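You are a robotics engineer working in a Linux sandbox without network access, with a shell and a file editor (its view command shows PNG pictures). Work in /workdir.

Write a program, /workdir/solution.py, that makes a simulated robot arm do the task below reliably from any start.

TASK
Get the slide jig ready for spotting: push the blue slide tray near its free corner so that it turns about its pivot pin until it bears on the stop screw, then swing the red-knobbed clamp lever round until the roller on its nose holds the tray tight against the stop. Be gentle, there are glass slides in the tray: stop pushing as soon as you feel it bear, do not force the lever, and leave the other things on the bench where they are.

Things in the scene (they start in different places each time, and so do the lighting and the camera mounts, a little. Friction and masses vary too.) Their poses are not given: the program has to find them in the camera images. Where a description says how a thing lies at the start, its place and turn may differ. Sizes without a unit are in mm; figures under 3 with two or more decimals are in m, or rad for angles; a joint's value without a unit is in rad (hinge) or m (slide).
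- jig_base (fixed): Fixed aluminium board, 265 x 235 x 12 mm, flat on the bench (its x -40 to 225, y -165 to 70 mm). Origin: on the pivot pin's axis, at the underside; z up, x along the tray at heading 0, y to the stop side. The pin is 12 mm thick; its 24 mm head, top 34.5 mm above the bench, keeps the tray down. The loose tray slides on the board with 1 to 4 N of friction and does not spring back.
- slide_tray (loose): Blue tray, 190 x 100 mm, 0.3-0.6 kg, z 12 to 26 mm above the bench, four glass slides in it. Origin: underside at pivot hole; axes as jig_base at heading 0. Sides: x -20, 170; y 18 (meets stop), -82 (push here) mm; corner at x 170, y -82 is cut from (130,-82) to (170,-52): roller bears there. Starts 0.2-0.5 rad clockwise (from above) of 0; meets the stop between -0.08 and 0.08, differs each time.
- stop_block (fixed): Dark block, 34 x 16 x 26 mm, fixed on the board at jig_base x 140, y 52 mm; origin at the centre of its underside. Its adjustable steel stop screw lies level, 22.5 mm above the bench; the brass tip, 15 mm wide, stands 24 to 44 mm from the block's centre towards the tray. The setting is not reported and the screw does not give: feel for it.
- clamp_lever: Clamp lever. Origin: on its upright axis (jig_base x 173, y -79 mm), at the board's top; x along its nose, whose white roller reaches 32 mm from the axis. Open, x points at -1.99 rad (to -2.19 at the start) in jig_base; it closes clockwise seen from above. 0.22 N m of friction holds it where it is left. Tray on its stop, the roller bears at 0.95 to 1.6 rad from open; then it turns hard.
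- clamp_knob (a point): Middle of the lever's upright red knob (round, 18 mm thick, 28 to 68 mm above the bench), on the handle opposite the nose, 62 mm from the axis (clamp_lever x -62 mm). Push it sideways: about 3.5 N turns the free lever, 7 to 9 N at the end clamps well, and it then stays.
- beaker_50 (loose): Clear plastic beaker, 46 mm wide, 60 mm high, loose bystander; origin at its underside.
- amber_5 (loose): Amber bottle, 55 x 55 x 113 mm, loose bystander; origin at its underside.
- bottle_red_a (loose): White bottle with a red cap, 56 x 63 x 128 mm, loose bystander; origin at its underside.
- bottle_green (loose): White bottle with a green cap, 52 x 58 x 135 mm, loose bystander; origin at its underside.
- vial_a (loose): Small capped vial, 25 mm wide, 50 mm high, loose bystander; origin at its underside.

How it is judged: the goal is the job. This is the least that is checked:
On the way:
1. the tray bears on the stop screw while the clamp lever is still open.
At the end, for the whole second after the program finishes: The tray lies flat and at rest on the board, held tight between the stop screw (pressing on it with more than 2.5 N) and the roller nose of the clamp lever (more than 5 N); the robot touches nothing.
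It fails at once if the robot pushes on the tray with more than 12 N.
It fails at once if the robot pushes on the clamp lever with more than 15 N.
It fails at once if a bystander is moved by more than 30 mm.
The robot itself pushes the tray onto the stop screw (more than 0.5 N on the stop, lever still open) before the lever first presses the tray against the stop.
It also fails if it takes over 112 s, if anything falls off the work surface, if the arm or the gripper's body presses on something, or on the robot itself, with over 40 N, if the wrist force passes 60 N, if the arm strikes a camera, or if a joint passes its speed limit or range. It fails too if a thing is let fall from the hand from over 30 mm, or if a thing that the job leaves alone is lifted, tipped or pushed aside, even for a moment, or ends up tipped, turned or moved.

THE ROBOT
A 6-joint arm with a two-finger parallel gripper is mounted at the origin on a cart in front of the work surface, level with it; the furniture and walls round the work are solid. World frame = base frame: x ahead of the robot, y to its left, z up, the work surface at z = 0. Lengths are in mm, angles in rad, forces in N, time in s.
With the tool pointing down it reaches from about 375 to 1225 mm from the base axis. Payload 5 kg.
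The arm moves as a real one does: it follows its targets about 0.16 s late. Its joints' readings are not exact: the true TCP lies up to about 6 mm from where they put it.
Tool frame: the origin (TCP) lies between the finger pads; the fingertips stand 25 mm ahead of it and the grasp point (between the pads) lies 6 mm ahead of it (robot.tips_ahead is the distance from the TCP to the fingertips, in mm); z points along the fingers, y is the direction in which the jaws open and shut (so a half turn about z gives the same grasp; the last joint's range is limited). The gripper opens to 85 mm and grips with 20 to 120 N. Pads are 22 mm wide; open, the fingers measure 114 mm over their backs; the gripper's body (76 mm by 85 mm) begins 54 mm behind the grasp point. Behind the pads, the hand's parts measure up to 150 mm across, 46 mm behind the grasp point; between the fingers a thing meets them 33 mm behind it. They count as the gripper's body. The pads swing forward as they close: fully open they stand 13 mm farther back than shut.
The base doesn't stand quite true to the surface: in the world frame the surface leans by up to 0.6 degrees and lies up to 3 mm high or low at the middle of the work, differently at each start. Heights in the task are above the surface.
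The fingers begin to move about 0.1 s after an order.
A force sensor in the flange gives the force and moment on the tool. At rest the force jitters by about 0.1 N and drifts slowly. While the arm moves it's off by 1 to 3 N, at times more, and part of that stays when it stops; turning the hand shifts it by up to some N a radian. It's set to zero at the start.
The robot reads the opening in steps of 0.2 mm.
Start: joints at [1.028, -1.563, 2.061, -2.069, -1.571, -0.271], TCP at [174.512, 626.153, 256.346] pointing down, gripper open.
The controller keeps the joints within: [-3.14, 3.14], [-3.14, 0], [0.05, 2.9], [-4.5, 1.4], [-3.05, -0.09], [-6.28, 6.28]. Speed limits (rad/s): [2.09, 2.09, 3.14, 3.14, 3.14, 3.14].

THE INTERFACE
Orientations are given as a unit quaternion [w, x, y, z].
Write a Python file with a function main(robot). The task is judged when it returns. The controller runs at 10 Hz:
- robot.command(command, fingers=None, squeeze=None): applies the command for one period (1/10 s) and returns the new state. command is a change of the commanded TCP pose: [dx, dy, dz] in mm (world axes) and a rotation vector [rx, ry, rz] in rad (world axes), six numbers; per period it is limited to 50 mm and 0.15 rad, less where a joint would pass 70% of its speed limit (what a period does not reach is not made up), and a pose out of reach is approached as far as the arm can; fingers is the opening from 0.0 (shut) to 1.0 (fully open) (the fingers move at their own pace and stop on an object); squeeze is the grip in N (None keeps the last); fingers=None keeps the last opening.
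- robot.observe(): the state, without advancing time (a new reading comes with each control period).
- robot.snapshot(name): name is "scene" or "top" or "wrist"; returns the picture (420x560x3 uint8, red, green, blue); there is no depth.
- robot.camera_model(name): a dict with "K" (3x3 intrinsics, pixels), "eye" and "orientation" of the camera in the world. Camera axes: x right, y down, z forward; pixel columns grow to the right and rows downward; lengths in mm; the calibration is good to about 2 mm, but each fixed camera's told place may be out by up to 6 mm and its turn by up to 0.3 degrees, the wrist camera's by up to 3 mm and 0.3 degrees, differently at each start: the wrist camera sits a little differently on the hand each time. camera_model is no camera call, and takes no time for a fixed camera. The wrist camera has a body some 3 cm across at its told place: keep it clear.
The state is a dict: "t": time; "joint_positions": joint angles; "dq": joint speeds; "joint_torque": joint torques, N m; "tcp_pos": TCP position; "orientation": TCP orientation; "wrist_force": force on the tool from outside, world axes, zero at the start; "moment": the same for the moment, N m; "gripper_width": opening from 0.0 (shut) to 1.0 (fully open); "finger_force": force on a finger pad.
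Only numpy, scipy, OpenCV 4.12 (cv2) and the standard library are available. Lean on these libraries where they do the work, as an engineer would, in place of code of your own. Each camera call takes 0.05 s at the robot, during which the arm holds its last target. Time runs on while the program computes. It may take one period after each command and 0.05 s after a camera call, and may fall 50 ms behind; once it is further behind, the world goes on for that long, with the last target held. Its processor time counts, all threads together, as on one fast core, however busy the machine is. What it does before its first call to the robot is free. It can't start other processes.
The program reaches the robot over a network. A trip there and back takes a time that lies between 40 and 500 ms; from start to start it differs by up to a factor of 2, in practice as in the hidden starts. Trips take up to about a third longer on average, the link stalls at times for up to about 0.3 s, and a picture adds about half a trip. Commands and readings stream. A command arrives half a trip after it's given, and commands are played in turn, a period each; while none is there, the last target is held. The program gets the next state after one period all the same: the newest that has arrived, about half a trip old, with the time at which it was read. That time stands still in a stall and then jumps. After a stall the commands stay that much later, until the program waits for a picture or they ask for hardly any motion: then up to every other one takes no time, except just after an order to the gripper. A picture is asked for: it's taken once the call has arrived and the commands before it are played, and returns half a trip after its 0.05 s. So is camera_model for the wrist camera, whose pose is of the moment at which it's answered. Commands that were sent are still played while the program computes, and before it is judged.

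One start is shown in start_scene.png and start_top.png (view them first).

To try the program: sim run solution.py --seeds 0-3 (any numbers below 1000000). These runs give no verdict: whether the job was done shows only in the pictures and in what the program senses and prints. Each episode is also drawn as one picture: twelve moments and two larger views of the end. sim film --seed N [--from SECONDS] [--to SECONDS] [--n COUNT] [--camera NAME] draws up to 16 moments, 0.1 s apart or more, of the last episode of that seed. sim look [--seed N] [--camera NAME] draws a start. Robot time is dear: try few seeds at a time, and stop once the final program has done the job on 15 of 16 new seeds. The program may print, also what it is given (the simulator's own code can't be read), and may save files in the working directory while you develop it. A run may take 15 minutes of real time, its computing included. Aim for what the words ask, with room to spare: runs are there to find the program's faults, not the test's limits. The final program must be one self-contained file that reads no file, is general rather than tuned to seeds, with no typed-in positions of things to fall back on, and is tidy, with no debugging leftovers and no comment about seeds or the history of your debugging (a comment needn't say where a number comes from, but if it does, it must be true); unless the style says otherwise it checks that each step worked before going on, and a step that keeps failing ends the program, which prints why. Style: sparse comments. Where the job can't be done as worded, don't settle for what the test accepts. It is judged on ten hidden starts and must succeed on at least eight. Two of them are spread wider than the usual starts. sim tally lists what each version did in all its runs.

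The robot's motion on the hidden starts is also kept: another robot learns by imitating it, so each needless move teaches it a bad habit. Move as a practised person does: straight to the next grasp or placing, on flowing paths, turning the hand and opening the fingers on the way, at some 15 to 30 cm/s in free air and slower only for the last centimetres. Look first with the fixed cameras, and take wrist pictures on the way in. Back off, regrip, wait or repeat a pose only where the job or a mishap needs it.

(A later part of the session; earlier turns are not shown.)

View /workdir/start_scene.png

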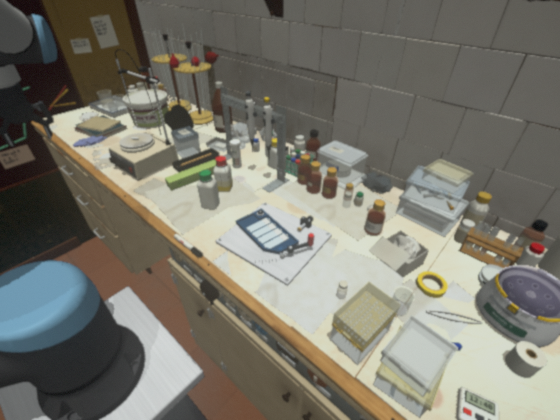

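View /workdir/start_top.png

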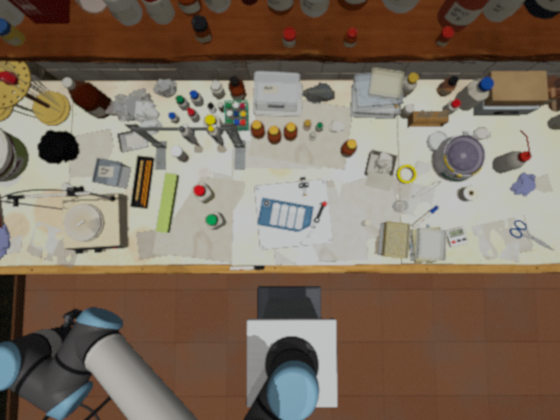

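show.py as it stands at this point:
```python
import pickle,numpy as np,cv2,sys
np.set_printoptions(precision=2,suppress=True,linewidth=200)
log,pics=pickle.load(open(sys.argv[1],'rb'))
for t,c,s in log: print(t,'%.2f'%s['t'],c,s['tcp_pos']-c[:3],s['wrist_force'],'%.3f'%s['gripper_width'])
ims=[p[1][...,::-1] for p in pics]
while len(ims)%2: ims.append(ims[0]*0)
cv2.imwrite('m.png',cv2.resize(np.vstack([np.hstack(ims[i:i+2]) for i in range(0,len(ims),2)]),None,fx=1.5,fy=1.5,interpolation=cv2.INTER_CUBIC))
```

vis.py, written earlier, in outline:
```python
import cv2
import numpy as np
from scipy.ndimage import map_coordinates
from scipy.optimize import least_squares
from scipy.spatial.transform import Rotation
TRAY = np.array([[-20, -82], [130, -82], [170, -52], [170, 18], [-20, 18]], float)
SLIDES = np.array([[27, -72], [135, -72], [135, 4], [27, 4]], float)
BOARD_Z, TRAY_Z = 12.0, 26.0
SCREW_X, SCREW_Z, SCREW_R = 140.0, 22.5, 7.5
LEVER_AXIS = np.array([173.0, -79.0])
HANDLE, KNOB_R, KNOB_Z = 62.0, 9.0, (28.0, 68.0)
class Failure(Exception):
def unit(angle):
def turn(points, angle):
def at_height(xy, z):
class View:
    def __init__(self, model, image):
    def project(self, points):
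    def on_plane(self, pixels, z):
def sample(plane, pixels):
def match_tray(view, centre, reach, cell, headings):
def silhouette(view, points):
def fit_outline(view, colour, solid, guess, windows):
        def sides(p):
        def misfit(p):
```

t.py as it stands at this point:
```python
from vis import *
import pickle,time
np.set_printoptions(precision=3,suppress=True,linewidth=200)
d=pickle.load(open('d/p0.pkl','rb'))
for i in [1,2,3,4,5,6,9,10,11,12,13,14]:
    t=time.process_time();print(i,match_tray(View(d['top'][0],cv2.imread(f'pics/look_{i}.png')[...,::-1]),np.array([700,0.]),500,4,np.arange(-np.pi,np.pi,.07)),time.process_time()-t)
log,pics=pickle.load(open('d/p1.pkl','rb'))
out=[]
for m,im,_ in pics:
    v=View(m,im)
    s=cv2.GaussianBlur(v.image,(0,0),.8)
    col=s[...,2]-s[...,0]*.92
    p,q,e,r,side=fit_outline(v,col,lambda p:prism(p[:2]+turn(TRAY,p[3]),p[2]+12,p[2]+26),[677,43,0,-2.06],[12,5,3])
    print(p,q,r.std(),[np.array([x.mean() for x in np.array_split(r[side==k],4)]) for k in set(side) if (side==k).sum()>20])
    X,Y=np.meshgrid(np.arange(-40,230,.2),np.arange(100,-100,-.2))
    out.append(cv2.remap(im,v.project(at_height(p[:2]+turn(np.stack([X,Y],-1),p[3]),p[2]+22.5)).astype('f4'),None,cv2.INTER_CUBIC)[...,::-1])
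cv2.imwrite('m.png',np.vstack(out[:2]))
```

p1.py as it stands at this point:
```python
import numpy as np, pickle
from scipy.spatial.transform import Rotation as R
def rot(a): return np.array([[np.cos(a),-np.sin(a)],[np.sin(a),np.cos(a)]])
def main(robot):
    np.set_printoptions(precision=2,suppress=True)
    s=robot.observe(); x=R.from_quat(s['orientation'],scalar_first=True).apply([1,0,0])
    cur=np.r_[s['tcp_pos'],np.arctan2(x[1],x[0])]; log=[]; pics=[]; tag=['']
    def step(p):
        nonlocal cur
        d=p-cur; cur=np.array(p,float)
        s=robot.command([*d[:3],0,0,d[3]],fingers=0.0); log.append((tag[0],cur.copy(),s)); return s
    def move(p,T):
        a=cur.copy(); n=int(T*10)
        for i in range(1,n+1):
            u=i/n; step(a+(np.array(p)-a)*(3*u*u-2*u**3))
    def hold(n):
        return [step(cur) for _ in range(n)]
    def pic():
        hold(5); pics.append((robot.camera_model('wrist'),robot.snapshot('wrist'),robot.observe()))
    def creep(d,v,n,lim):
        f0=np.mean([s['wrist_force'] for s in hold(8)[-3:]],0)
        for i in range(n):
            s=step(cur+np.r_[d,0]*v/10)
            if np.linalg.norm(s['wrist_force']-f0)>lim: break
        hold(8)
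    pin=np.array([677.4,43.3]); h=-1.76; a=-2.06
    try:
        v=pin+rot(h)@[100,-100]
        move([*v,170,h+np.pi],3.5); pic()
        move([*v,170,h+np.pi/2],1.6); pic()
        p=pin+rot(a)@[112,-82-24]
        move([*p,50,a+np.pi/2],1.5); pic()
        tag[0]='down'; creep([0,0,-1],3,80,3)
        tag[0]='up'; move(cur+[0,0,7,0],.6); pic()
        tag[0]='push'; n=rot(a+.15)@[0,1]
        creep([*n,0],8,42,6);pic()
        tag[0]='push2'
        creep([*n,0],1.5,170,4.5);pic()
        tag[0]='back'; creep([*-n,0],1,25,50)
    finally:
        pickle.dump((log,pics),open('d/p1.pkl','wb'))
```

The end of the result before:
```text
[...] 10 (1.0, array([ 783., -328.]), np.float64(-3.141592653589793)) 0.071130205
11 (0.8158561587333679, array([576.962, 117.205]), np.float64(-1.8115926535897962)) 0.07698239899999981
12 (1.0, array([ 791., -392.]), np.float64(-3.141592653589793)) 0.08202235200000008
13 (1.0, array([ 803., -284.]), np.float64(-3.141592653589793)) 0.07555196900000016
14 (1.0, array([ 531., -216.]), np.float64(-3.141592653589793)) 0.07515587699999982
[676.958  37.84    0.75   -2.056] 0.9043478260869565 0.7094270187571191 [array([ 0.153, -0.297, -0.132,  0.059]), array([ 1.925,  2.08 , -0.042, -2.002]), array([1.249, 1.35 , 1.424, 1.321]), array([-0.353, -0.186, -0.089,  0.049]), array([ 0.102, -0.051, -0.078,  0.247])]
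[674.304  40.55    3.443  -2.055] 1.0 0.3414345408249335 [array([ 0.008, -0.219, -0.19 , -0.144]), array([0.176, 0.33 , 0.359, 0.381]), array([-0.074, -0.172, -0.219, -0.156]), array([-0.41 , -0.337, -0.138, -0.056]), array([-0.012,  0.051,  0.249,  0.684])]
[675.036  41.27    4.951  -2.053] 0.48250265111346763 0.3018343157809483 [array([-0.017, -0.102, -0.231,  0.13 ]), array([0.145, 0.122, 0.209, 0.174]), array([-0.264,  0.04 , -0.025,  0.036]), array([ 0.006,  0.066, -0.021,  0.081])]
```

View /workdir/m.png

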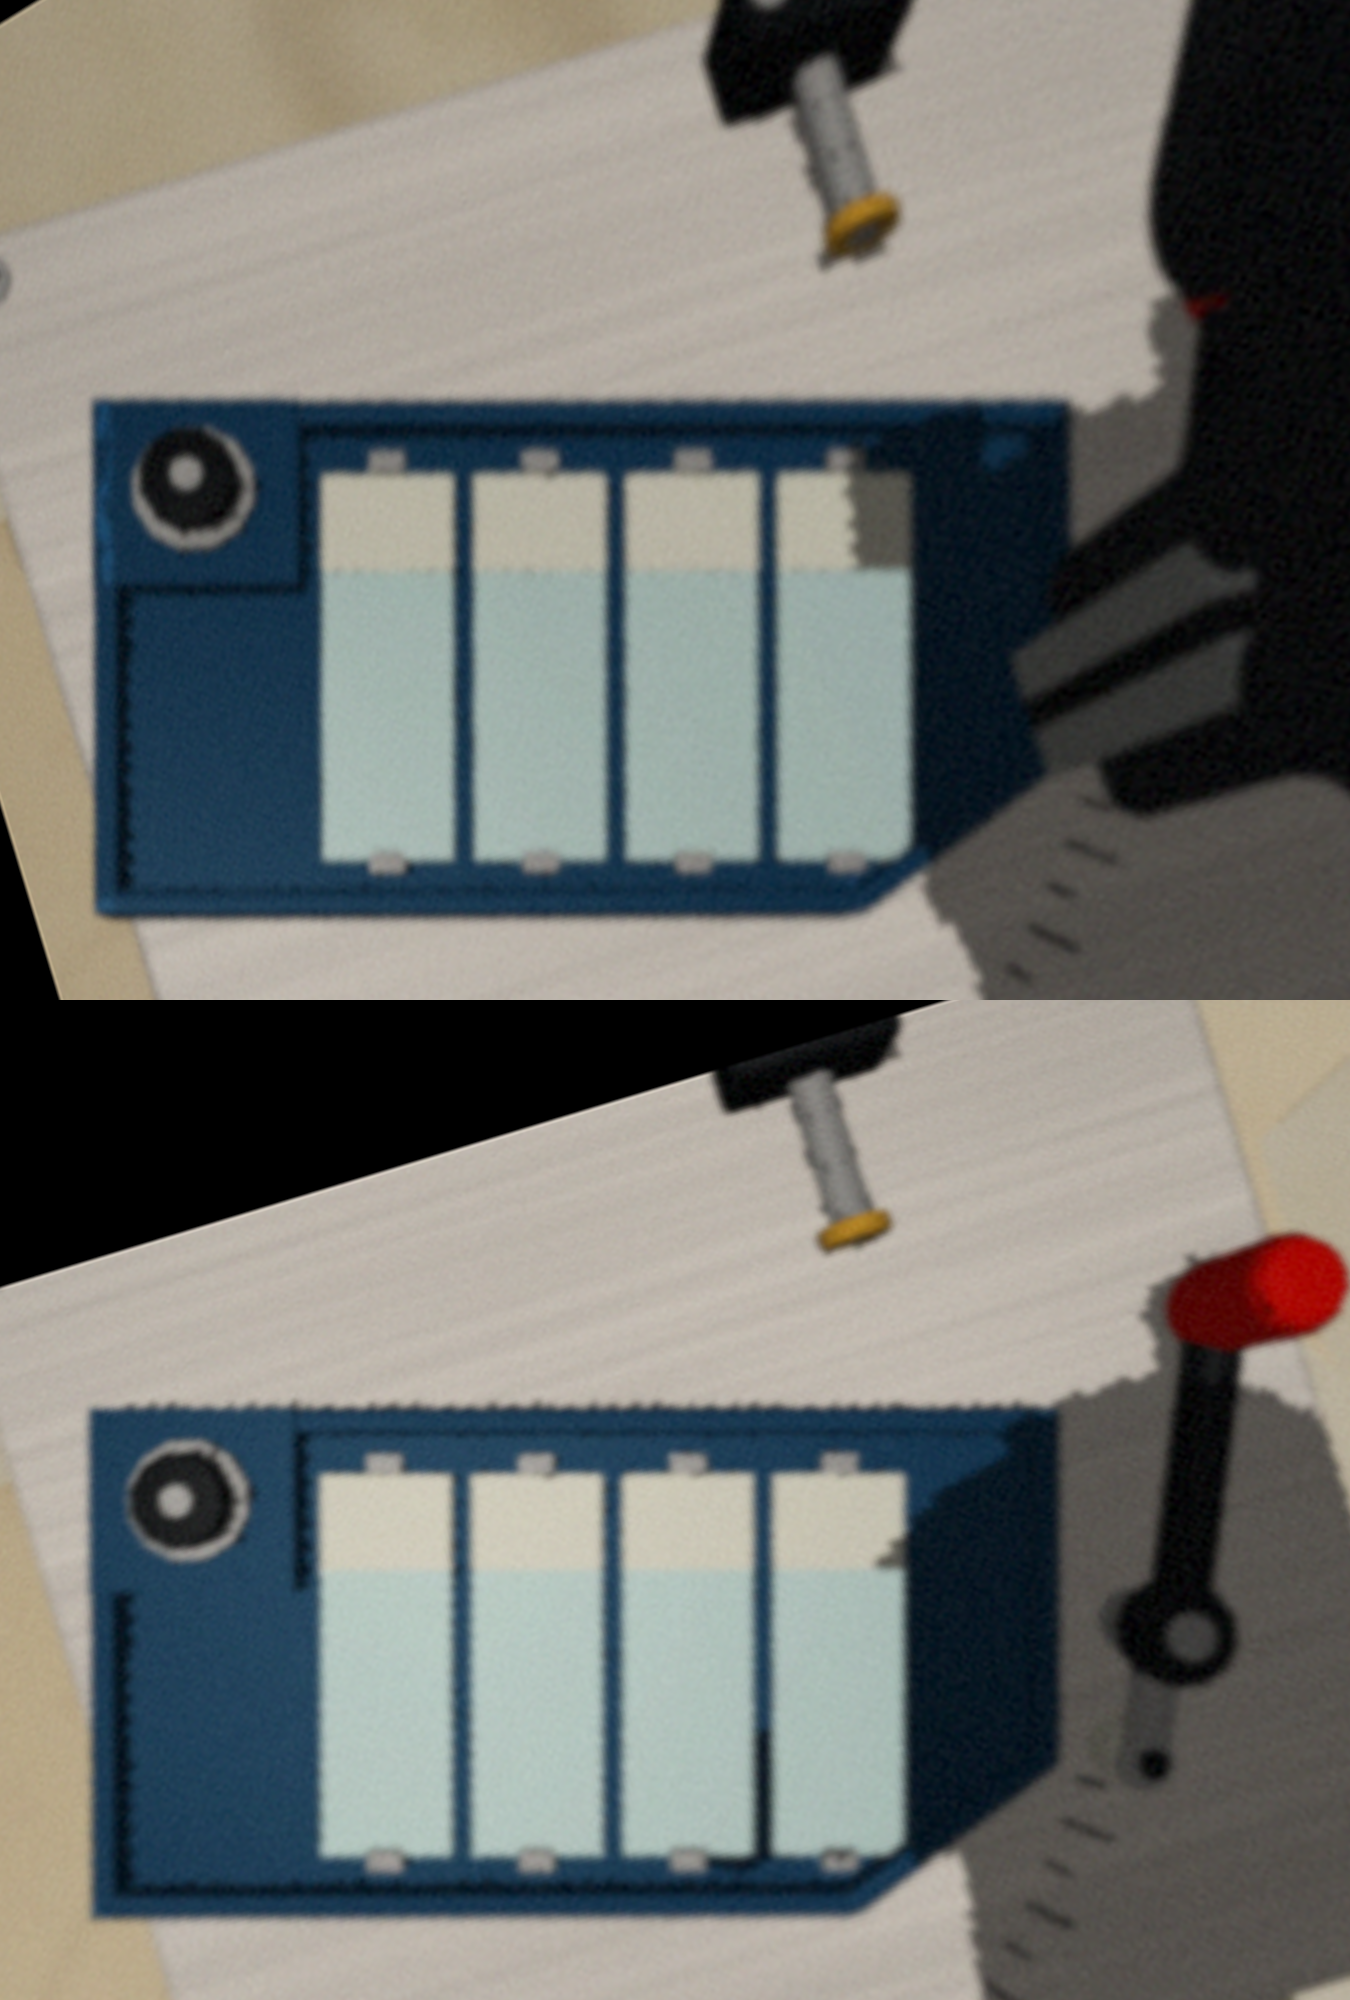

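```bash
cd /workdir; python3 - <<'E'
s=open('p1.py').read()
a=s.index("    pin=np"); 
s=s[:a].replace("fingers=0.0","fingers=fg[0],squeeze=20").replace("tag=['']","tag=[''];fg=[0.]")+'''    pin=np.array([674.5,40.8]); a=-2.055; b=-1.813; z=48.5
    def P(t,off,yaw,z=z): return np.array([*(pin+rot(t)@[112,-82-off]),z,yaw])
    try:
        move(P(a,24,b+np.pi/2,170),3.0); move(P(a,24,b+np.pi/2),1.5); hold(5)
        tag[0]='sweep'; move(P(a,14,b+np.pi/2),.7)
        for t in np.linspace(a,b,25): step(P(t,14,b+np.pi/2))
        n=np.r_[rot(b)@[0,1],0]
        tag[0]='x'; creep(n,.5,150,3.5); pic()
        tag[0]='xb'; creep(-n,.5,15,50)
        tag[0]='mv';move(P(b,30,b+np.pi/2),.7);move(P(b,30,b+np.pi),1.6);move(P(b,12,b+np.pi),.8)
        tag[0]='y'; creep(n,.6,150,5); pic()
        tag[0]='yb'; creep(-n,.6,15,50)
        tag[0]='mv';move(P(b,35,b+np.pi),.7); fg[0]=.3; hold(8);move(P(b,24,b+np.pi),.8)
        tag[0]='yo'; creep(n,.6,200,6); pic()
        tag[0]='yob'; creep(-n,1,25,50)
    finally:
        pickle.dump((log,pics),open('d/p2.pkl','wb'))
'''
open('p2.py','w').write(s)
E
sim run p2.py --seeds 0; python3 show.py d/p2.pkl >/dev/null; python3 - <<'E'
import pickle,numpy as np
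from vis import turn
np.set_printoptions(precision=2,suppress=True,linewidth=200)
log,pics=pickle.load(open('d/p2.pkl','rb'))
last=None
for i,(t,c,s) in enumerate(log):
    if t!=last: f0=log[i-1 if t=='sweep' else i+6][2]['wrist_force'] if not t.endswith('b') else f0; last=t
    f=turn((s['wrist_force']-f0)[:2],1.813)
    if t not in('','mv') and (i%6==0 or (abs(f[1])>1.2 and i%2==0) or t=='sweep'): print(t,'%.1f'%s['t'],'%.2f %.2f'%(turn(c[:2]-[674.5,40.8],1.813)[1]+82,turn(s['tcp_pos'][:2]-[674.5,40.8],1.813)[1]+82),f,'%.3f'%s['gripper_width'])
E
```

```text
seed 0: ran (43.22 s)
  peaks (forces smoothed over 0.04 s; joint_speed as a share of its limit): {'wrist_N': 7.8, 'joint_speed': 0.46}
seed 0 drawn, picture: /workdir/pics/film_3_0.png
1 run
sweep 5.0 -47.21 -47.76 [-0.04 -0.07] 0.000
sweep 5.1 -45.83 -47.75 [ 0.06 -0.46] 0.000
sweep 5.2 -43.93 -47.51 [ 0.19 -0.01] 0.000
sweep 5.3 -41.86 -46.74 [-0.11 -0.18] 0.000
sweep 5.4 -39.97 -45.38 [ 0.02 -0.12] 0.000
sweep 5.5 -38.58 -43.63 [0.17 0.15] 0.000
sweep 5.6 -38.04 -41.86 [-0.36 -0.55] 0.000
sweep 5.7 -38.04 -40.15 [0.28 0.73] 0.000
sweep 5.8 -37.17 -38.84 [-0.23  0.04] 0.000
sweep 5.9 -36.29 -38.29 [-0.63  0.16] 0.000
sweep 6.0 -35.39 -37.83 [-0.67 -0.2 ] 0.000
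sweep 6.1 -34.49 -37.04 [-0.15 -0.45] 0.000
sweep 6.2 -33.57 -36.18 [ 0.2  -0.21] 0.000
sweep 6.3 -32.64 -35.28 [-0.63 -0.42] -0.000
sweep 6.4 -31.70 -34.47 [-0.73 -0.92] -0.000
sweep 6.5 -30.74 -33.56 [-0.22 -0.87] -0.000
sweep 6.6 -29.78 -32.62 [-1.02 -0.85] -0.000
sweep 6.7 -28.80 -31.66 [-0.86 -0.45] -0.000
sweep 6.8 -27.82 -30.73 [-0.84 -0.77] -0.000
sweep 6.9 -26.82 -29.83 [-1.34 -1.08] -0.000
sweep 7.0 -25.81 -28.77 [-0.24 -0.06] -0.000
sweep 7.1 -24.79 -27.85 [-0.98 -0.93] -0.000
sweep 7.2 -23.76 -26.80 [-1.69 -0.43] -0.000
sweep 7.3 -22.71 -25.77 [-0.67 -0.32] -0.000
sweep 7.4 -21.66 -24.83 [-0.89 -0.78] -0.000
sweep 7.5 -20.60 -23.72 [-1.39 -0.14] -0.000
sweep 7.6 -19.52 -22.68 [-1.15 -0.43] -0.000
sweep 7.7 -18.44 -21.62 [-1.59 -0.59] -0.000
sweep 7.8 -17.34 -20.56 [-1.19 -0.52] -0.000
sweep 7.9 -16.24 -19.50 [-1.61 -0.39] -0.000
sweep 8.0 -15.12 -18.39 [-0.59 -0.54] -0.000
sweep 8.1 -14.00 -17.31 [-0.79 -0.51] -0.000
x 8.4 -14.00 -14.46 [0.24 0.17] -0.000
x 9.0 -13.95 -14.07 [-0.01  0.17] -0.000
x 9.6 -13.65 -13.91 [ 0.35 -0.11] -0.000
x 10.2 -13.35 -13.60 [ 0.97 -0.38] 0.000
x 10.8 -13.05 -13.31 [ 1.16 -0.37] 0.000
x 11.4 -12.75 -13.01 [ 0.8  -0.54] 0.000
x 12.0 -12.45 -12.71 [ 1.2  -0.18] 0.000
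x 12.6 -12.15 -12.41 [ 0.74 -0.49] 0.000
x 13.2 -11.85 -12.11 [ 0.79 -0.14] 0.000
x 13.8 -11.55 -11.85 [ 1.25 -0.73] 0.000
x 14.2 -11.35 -11.65 [ 1.25 -1.29] 0.000
x 14.4 -11.25 -11.56 [ 2.21 -1.47] 0.000
x 14.6 -11.15 -11.48 [ 2.66 -2.03] 0.000
x 14.8 -11.15 -11.40 [ 2.89 -2.62] 0.000
x 15.0 -11.15 -11.36 [ 3.05 -2.43] 0.000
x 15.2 -11.15 -11.36 [ 2.9  -2.67] 0.000
x 15.4 -11.15 -11.36 [ 2.89 -2.66] 0.000
x 15.6 -11.15 -11.36 [ 2.89 -2.43] 0.000
x 15.8 -11.15 -11.36 [ 2.8  -2.57] 0.000
xb 16.4 -11.15 -11.37 [ 3.07 -2.68] 0.000
xb 16.7 -11.15 -11.38 [ 2.98 -2.5 ] 0.000
xb 16.9 -11.15 -11.36 [ 2.96 -2.54] 0.000
xb 17.1 -11.15 -11.35 [ 2.74 -2.56] 0.000
xb 17.3 -11.20 -11.34 [ 2.82 -2.49] 0.000
xb 17.5 -11.30 -11.38 [ 2.83 -2.55] 0.000
xb 17.7 -11.40 -11.40 [ 2.68 -1.75] 0.000
xb 17.9 -11.50 -11.45 [ 1.44 -0.56] 0.000
xb 18.4 -11.80 -11.62 [0.9  0.45] 0.000
xb 19.1 -11.90 -11.89 [0.87 1.04] 0.000
y 22.7 -12.00 -16.39 [-0.21  1.05] 0.000
y 22.9 -12.00 -12.84 [-1.04  1.58] 0.000
y 23.3 -12.00 -12.13 [0. 0.] -0.000
y 23.9 -11.70 -12.07 [ 0.2  -0.27] -0.000
y 24.5 -11.34 -11.75 [ 1.78 -1.12] -0.000
y 24.6 -11.22 -11.68 [ 1.89 -1.75] -0.000
y 24.9 -11.10 -11.56 [ 2.09 -1.68] -0.000
y 25.1 -10.98 -11.47 [ 2.79 -2.21] -0.000
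y 25.3 -10.86 -11.38 [ 3.12 -2.8 ] -0.000
y 25.5 -10.74 -11.26 [ 3.56 -3.46] -0.000
y 25.7 -10.74 -11.18 [ 3.83 -3.49] -0.000
y 25.9 -10.74 -11.12 [ 4.33 -3.77] -0.000
y 26.1 -10.74 -11.08 [ 4.42 -3.87] -0.000
y 26.2 -10.74 -11.10 [ 4.12 -3.65] -0.000
y 26.5 -10.74 -11.10 [ 4.19 -3.96] -0.000
y 26.7 -10.74 -11.12 [ 4.13 -3.83] -0.000
yb 27.5 -10.74 -11.08 [ 3.95 -3.61] -0.000
yb 27.7 -10.74 -11.12 [ 4.32 -4.01] -0.000
yb 27.9 -10.74 -11.10 [ 4.49 -3.74] -0.000
yb 28.1 -10.74 -11.11 [ 4.35 -3.72] -0.000
yb 28.3 -10.80 -11.14 [ 4.45 -3.81] -0.000
yb 28.5 -10.92 -11.13 [ 4.31 -3.6 ] -0.000
yb 28.7 -11.04 -11.17 [ 4.1  -2.73] -0.000
yb 28.9 -11.16 -11.23 [ 2.91 -2.  ] -0.000
yb 29.3 -11.40 -11.36 [ 1.12 -0.25] -0.000
yb 29.9 -11.64 -11.60 [-0.6   1.29] -0.000
yb 30.1 -11.64 -11.63 [-0.22  1.38] 0.000
yb 30.1 -11.64 -11.64 [-0.21  1.24] 0.000
yb 30.5 -11.64 -11.63 [-0.39  1.2 ] 0.000
yo 32.9 -24.00 -26.69 [0.23 1.16] 0.299
yo 33.1 -24.00 -24.47 [-0.25  1.27] 0.299
yo 33.5 -24.00 -24.13 [0. 0.] 0.299
yo 34.1 -23.70 -24.06 [ 0.36 -0.45] 0.299
yo 34.7 -23.34 -23.74 [ 1.78 -1.03] 0.299
yo 34.9 -23.22 -23.65 [ 2.09 -1.32] 0.299
yo 35.1 -23.10 -23.54 [ 2.36 -1.41] 0.299
yo 35.3 -22.98 -23.45 [ 2.97 -2.6 ] 0.299
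yo 35.5 -22.86 -23.35 [ 3.5  -2.42] 0.299
yo 35.7 -22.74 -23.26 [ 4.14 -2.88] 0.299
yo 35.9 -22.62 -23.16 [ 4.72 -3.33] 0.299
yo 36.1 -22.62 -23.05 [ 4.93 -3.76] 0.299
yo 36.3 -22.62 -22.98 [ 5.21 -3.76] 0.299
yo 36.5 -22.62 -22.97 [ 5.3  -3.83] 0.299
yo 36.7 -22.62 -22.98 [ 5.15 -3.97] 0.299
yo 36.9 -22.62 -22.99 [ 5.08 -3.69] 0.299
yo 37.1 -22.62 -22.97 [ 5.35 -3.9 ] 0.299
yob 37.8 -22.62 -22.97 [ 5.16 -3.86] 0.299
yob 38.0 -22.62 -22.97 [ 5.34 -3.84] 0.299
yob 38.2 -22.62 -22.98 [ 5.38 -3.72] 0.299
yob 38.4 -22.62 -22.98 [ 5.34 -3.73] 0.299
yob 38.6 -22.72 -22.98 [ 5.19 -3.68] 0.299
yob 38.8 -22.92 -22.99 [ 5.24 -3.4 ] 0.299
yob 39.0 -23.12 -23.07 [ 4.37 -1.98] 0.299
yob 39.4 -23.52 -23.32 [0.45 0.47] 0.299
yob 39.6 -23.72 -23.43 [-0.43  1.5 ] 0.299
yob 39.8 -23.92 -23.61 [-0.22  1.29] 0.299
yob 40.0 -24.12 -23.82 [-0.26  1.38] 0.299
yob 40.2 -24.32 -24.03 [-0.44  1.52] 0.299
yob 40.4 -24.52 -24.24 [-0.15  1.39] 0.299
yob 40.6 -24.72 -24.42 [-0.49  1.71] 0.299
yob 40.8 -24.92 -24.62 [-0.45  1.36] 0.299
yob 41.2 -25.12 -25.02 [-0.53  1.35] 0.299
yob 41.4 -25.12 -25.13 [-0.35  1.24] 0.299
yob 41.6 -25.12 -25.15 [-0.24  1.31] 0.299
yob 41.8 -25.12 -25.15 [-0.38  1.42] 0.299
```

```bash
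cd /workdir; cat > t.py <<'E'
from vis import *
import pickle,time
np.set_printoptions(precision=4,suppress=True,linewidth=200)
log,pics=pickle.load(open('d/p2.pkl','rb'))
for m,im,s_ in pics:
    v=View(m,im)
    s=cv2.GaussianBlur(v.image,(0,0),.8)
    col=s[...,2]-s[...,0]*.92
    p,q,e,r,side=fit_outline(v,col,lambda p:prism(p[:2]+turn(TRAY,p[3]),p[2]+12,p[2]+26),[675,41,4.5,-1.82],[12,5,3])
    print(p,q,r.std(),turn(s_['tcp_pos'][:2]-p[:2],-p[3]))
E
python3 t.py; sim film --seed 0 --from 15 --to 16 --n 1 --camera top
```

View /workdir/m.png

View /workdir/pics/film_3_0.png

```text
[674.7858  40.7792   4.2172  -1.8336] 0.8085339168490153 0.5022683393025312 [114.0277 -91.3281]
[678.7708  34.7492   0.6959  -1.8261] 0.360381861575179 0.7293440312035696 [108.6158 -97.2821]
[680.4702  32.8336  -0.9093  -1.8177] 0.28883495145631066 0.6425585794456982 [ 106.4276 -112.1679]
picture: /workdir/pics/part_0_0.png
```

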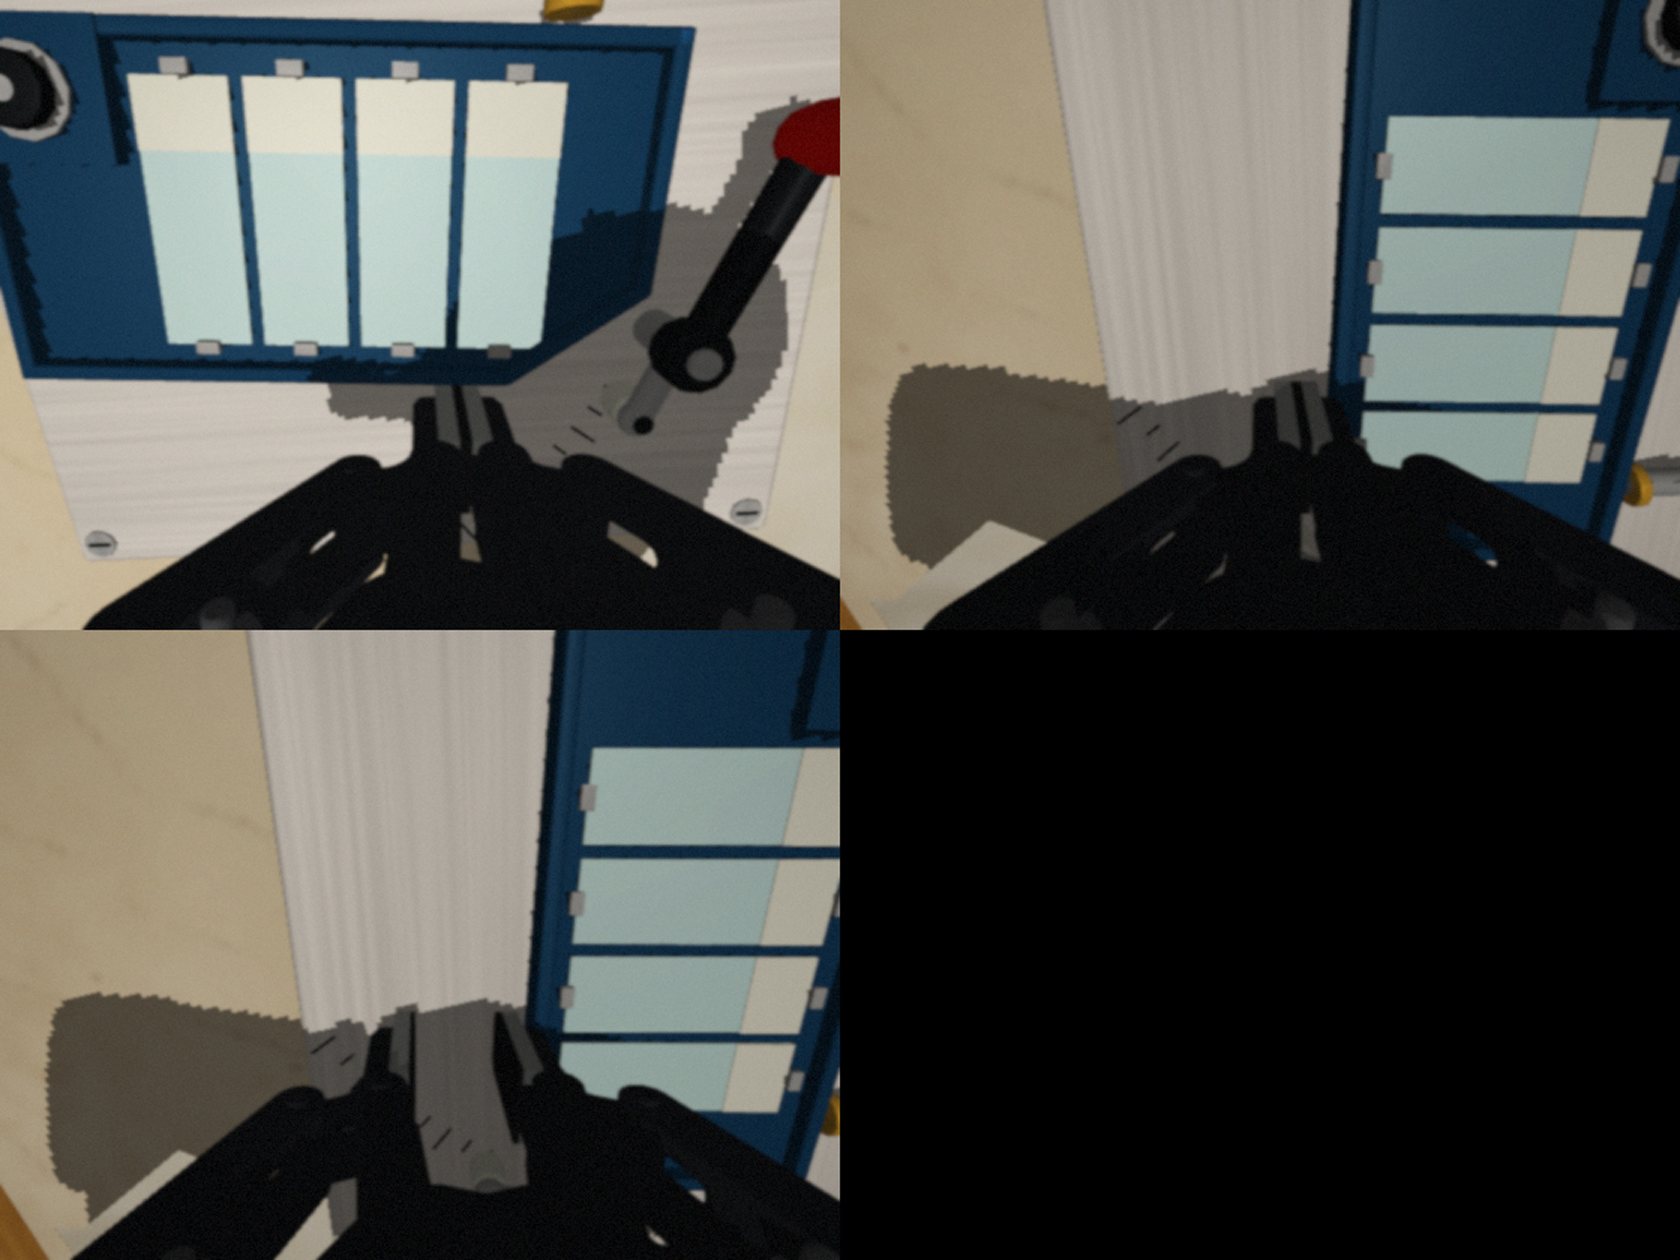

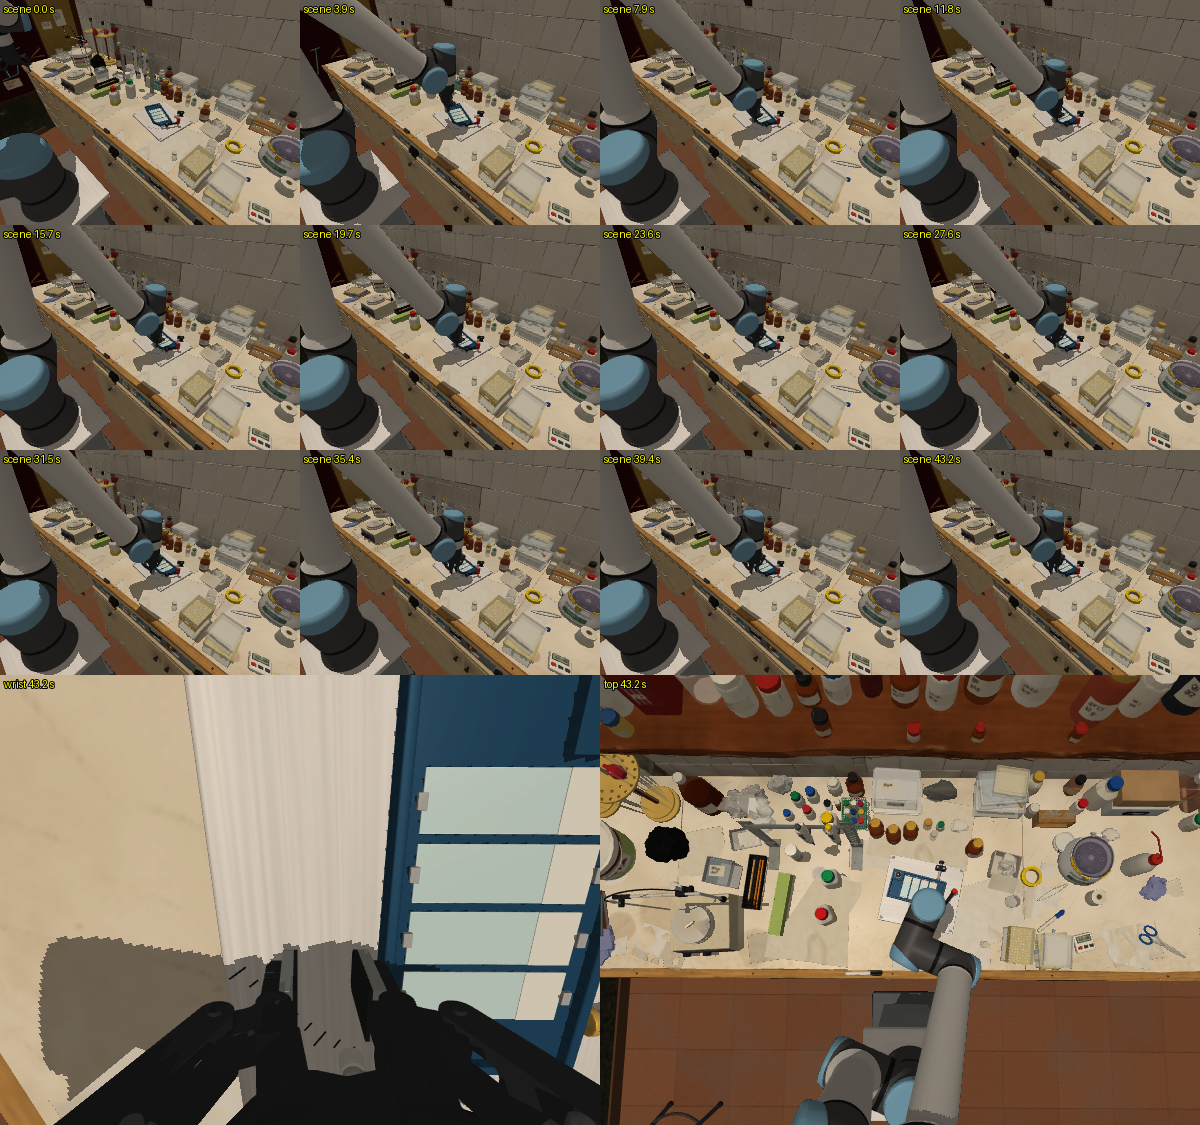

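```bash
cd /workdir; python3 - <<'E'
s=open('p2.py').read()
a=s.index("    pin=np"); 
s=s[:a]+'''    pin=np.array([674.5,40.8]); a=-2.055; b=-1.803; z=48.5; yaw=b+np.pi/2+.3
    corner=rot(yaw)@[11,-7.5]
    def P(t,z=z): return np.array([*(pin+rot(t)@[118+20*(t-b),-82]-corner),z,yaw])
    def feel(f,t,dt,n,lim):
        F=[]
        for i in range(n):
            t+=dt; F.append(step(f(t))['wrist_force'])
            if i>14 and np.linalg.norm(F[-1]-np.mean(F[8:14],0))>lim: break
        hold(10); return t
    hub=pin+rot(-1.76)@[173,-79]
    def L(t,z=77.): 
        return np.array([*(hub+rot(t)@[62,20]),z,t+np.pi/2])
    try:
        v=pin+rot(a)@[100,-45]
        move([*v,210,a+.35+np.pi/2+.3],3.0); pic(); move(P(a-.09),1.5); hold(3)
        tag[0]='sweep'
        for u in np.linspace(0,1,18): step(P(a-.09+(b-.04-a+.09)*(3*u*u-2*u**3)))
        pic()
        for t in np.linspace(b-.04,b-.005,6): step(P(t))
        tag[0]='x'; t=feel(P,t,.05/143,200,3); pic()
        tag[0]='mv'; move(P(t-.03),.4); move(P(t-.03,80),.6); k=-1.76+1.15+.1; move(L(k),1.2); pic()
        tag[0]='swing'
        for u in np.linspace(0,1,22): step(L(k-.95*(3*u*u-2*u**3)))
        tag[0]='l'; t=feel(L,k-.95,-.12/62,250,4); pic()
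        tag[0]='lb'
        for u in np.linspace(0,.08,10): step(L(t+u))
        hold(6); tag[0]='mv';move(cur+[0,0,130,0],1); pic()
    finally:
        pickle.dump((log,pics),open('d/p3.pkl','wb'))
'''
open('p3.py','w').write(s)
E
sim run p3.py --seeds 0; python3 show.py d/p3.pkl >/dev/null; python3 - <<'E'
import pickle,numpy as np
from vis import turn
np.set_printoptions(precision=2,suppress=True,linewidth=200)
log,pics=pickle.load(open('d/p3.pkl','rb'))
last=None
for i,(t,c,s) in enumerate(log):
    if t!=last:
        if t in('sweep','swing'): f0=np.mean([l[2]['wrist_force'] for l in log[i:i+3]],0)
        last=t;c0=c
    if t in('','mv'): continue
    f=turn((f0-s['wrist_force'])[:2],-(-1.803+np.arctan2(118,82)) if t in('sweep','x') else -(c[3]+np.pi))
    n=sum(l[0]==t for l in log[i:])
    if i%4==0 or (n<26 and t in 'xl') or (t[0]=='s' and i%2==0): print(t,'%.1f'%s['t'],'%.2f'%np.linalg.norm((c-c0)[:2]),'%.3f'%c[3],f,'%.2f'%(s['wrist_force']-f0)[2])
E
```

View /workdir/m.png

```text
seed 0: ran (40.04 s)
  peaks (forces smoothed over 0.04 s; joint_speed as a share of its limit): {'wrist_N': 11.27, 'joint_speed': 0.41}
seed 0 drawn, picture: /workdir/pics/film_4_0.png
1 run
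sweep 5.8 0.45 0.068 [-0.08 -0.02] -0.05
sweep 6.0 3.76 0.068 [ 0.21 -0.04] 0.09
sweep 6.2 9.53 0.068 [0.79 0.32] -0.29
sweep 6.4 16.89 0.068 [0.96 0.21] -0.49
sweep 6.6 24.96 0.068 [0.4  0.06] 0.07
sweep 6.8 32.81 0.068 [ 1.22 -0.23] -0.01
sweep 7.0 39.55 0.068 [0.25 0.1 ] -0.33
sweep 7.2 44.26 0.068 [ 1.19 -0.81] -0.96
sweep 7.4 46.03 0.068 [ 1.54 -0.04] -0.62
sweep 7.6 46.03 0.068 [ 1.24 -0.46] -0.35
sweep 7.8 46.03 0.068 [ 1.25 -0.62] -0.26
sweep 8.4 46.03 0.068 [ 1.39 -0.81] 0.01
sweep 8.7 48.18 0.068 [ 1.14 -0.46] -0.36
sweep 8.8 50.32 0.068 [ 1.65 -0.25] -0.50
x 9.2 0.11 0.068 [1.32 0.19] 0.23
x 9.7 0.33 0.068 [1.03 0.31] 0.13
x 10.0 0.55 0.068 [1.29 0.37] 0.18
x 10.4 0.76 0.068 [1.22 0.03] -0.04
x 10.8 0.98 0.068 [1.2  0.18] 0.09
x 11.2 1.20 0.068 [1.2  0.18] -0.12
x 11.6 1.42 0.068 [1.43 0.46] 0.13
x 12.1 1.64 0.068 [1.37 0.14] -0.34
x 12.4 1.85 0.068 [1.59 0.09] -0.10
x 12.8 2.02 0.068 [ 2.05 -0.11] 0.12
x 12.8 2.07 0.068 [ 2.27 -0.27] 0.09
x 12.9 2.13 0.068 [ 2.45 -0.26] 0.03
x 13.1 2.18 0.068 [ 2.43 -0.41] 0.22
x 13.1 2.24 0.068 [ 2.52 -0.65] 0.42
x 13.2 2.29 0.068 [ 2.9  -0.51] 0.54
x 13.3 2.35 0.068 [ 3.09 -0.47] 0.65
x 13.4 2.40 0.068 [ 3.68 -0.39] 0.76
x 13.6 2.45 0.068 [ 3.73 -0.54] 0.61
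x 13.7 2.51 0.068 [ 4.03 -0.67] 0.66
x 13.8 2.51 0.068 [ 4.24 -0.45] 0.91
x 13.8 2.51 0.068 [ 4.34 -0.72] 0.97
x 13.9 2.51 0.068 [ 4.8  -0.63] 1.12
x 14.0 2.51 0.068 [ 4.78 -0.79] 1.13
x 14.2 2.51 0.068 [ 4.86 -0.78] 1.19
x 14.2 2.51 0.068 [ 4.71 -0.67] 1.30
x 14.3 2.51 0.068 [ 4.57 -0.63] 1.27
x 14.4 2.51 0.068 [ 4.69 -0.52] 1.18
x 14.6 2.51 0.068 [ 4.76 -0.63] 1.22
x 14.7 2.51 0.068 [ 4.65 -0.64] 1.10
x 14.8 2.51 0.068 [ 4.64 -0.49] 1.20
x 14.8 2.51 0.068 [ 4.48 -0.56] 1.25
x 14.9 2.51 0.068 [ 4.7  -0.63] 0.97
x 15.1 2.51 0.068 [ 4.51 -0.72] 1.28
x 15.2 2.51 0.068 [ 4.84 -0.45] 1.06
swing 18.9 0.41 1.055 [0.01 0.18] 0.08
swing 19.1 3.43 1.008 [-0.01  0.05] 0.39
swing 19.3 8.85 0.925 [ 0.23 -0.02] -0.39
swing 19.5 16.00 0.815 [ 0.45 -0.73] 0.07
swing 19.7 24.22 0.687 [4.53 0.12] -0.73
swing 19.9 32.80 0.552 [ 4.95 -1.88] -1.68
swing 20.1 41.07 0.419 [ 6.13 -3.8 ] -3.06
swing 20.3 48.43 0.299 [ 7.38 -3.89] -4.84
swing 20.5 54.30 0.201 [ 6.63 -5.25] -4.00
swing 20.7 58.18 0.135 [ 6.79 -4.37] -5.22
swing 20.9 59.59 0.111 [ 6.44 -5.01] -5.25
l 21.3 0.38 0.103 [ 7.09 -4.76] -3.96
l 21.7 0.88 0.095 [ 7.5  -4.63] -4.12
l 22.1 1.39 0.088 [ 7.14 -4.85] -3.86
l 22.5 1.89 0.080 [ 7.38 -4.58] -4.09
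l 22.9 2.40 0.072 [ 7.35 -4.58] -3.74
l 23.3 2.90 0.064 [ 7.1  -4.72] -4.05
l 23.7 3.40 0.057 [ 7.07 -5.19] -3.75
l 24.1 3.91 0.049 [ 7.69 -5.05] -4.53
l 24.5 4.41 0.041 [ 7.18 -5.19] -3.76
l 24.9 4.92 0.033 [ 7.11 -4.73] -4.04
l 25.3 5.42 0.026 [ 7.15 -4.56] -3.90
l 25.7 5.92 0.018 [ 7.2  -4.97] -3.33
l 26.1 6.43 0.010 [ 7.82 -5.03] -3.47
l 26.5 6.93 0.002 [ 7.31 -4.8 ] -3.92
l 26.9 7.44 -0.005 [ 7.49 -5.21] -4.28
l 27.3 7.94 -0.013 [ 7.88 -4.7 ] -4.30
l 27.7 8.44 -0.021 [ 7.54 -4.7 ] -4.16
l 28.1 8.95 -0.029 [ 7.76 -4.38] -3.96
l 28.5 9.45 -0.036 [ 7.72 -5.22] -3.90
l 28.9 9.95 -0.044 [ 7.99 -4.72] -3.86
l 29.3 10.45 -0.052 [ 7.82 -4.89] -3.71
l 29.7 10.96 -0.060 [ 8.   -4.58] -4.19
l 30.1 11.46 -0.067 [ 7.82 -4.46] -3.68
l 30.5 11.96 -0.075 [ 8.46 -4.89] -3.83
l 30.9 12.46 -0.083 [ 8.84 -4.76] -4.08
l 31.3 12.97 -0.090 [ 9.14 -4.69] -4.64
l 31.7 13.47 -0.098 [ 8.86 -4.7 ] -4.56
l 32.1 13.97 -0.106 [ 9.06 -4.45] -4.24
l 32.3 14.22 -0.110 [ 8.92 -4.69] -4.66
l 32.4 14.35 -0.112 [ 9.38 -4.4 ] -4.66
l 32.5 14.47 -0.114 [ 9.6  -4.36] -5.01
l 32.6 14.60 -0.116 [ 9.82 -4.93] -5.17
l 32.7 14.72 -0.118 [10.07 -4.5 ] -4.79
l 32.8 14.85 -0.120 [10.05 -4.71] -5.02
l 32.9 14.97 -0.121 [10.11 -4.61] -5.48
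l 33.0 15.10 -0.123 [10.62 -4.19] -5.72
l 33.1 15.22 -0.125 [10.71 -3.9 ] -5.85
l 33.2 15.35 -0.127 [11.72 -4.02] -6.21
l 33.3 15.35 -0.127 [12.1  -3.97] -6.43
l 33.4 15.35 -0.127 [12.29 -3.95] -6.43
l 33.5 15.35 -0.127 [12.33 -3.73] -7.05
l 33.6 15.35 -0.127 [12.81 -3.84] -7.62
l 33.7 15.35 -0.127 [12.72 -3.74] -7.26
l 33.8 15.35 -0.127 [13.07 -3.81] -7.44
l 33.9 15.35 -0.127 [12.84 -3.63] -7.29
l 34.0 15.35 -0.127 [12.69 -4.03] -7.68
l 34.1 15.35 -0.127 [12.93 -3.97] -7.52
l 34.2 15.35 -0.127 [13.04 -4.  ] -7.51
l 34.3 15.35 -0.127 [12.77 -3.86] -7.63
l 34.4 15.35 -0.127 [12.98 -3.98] -7.62
l 34.5 15.35 -0.127 [12.92 -3.91] -7.34
l 34.6 15.35 -0.127 [12.85 -3.9 ] -7.58
l 34.7 15.35 -0.127 [12.96 -3.81] -7.62
lb 35.4 0.58 -0.118 [13.   -3.97] -7.71
lb 35.8 2.90 -0.083 [ 4.67 -4.95] -0.15
lb 36.2 5.21 -0.047 [ 4.07 -5.04] 0.32
lb 36.6 5.21 -0.047 [ 3.74 -4.64] 0.18
```

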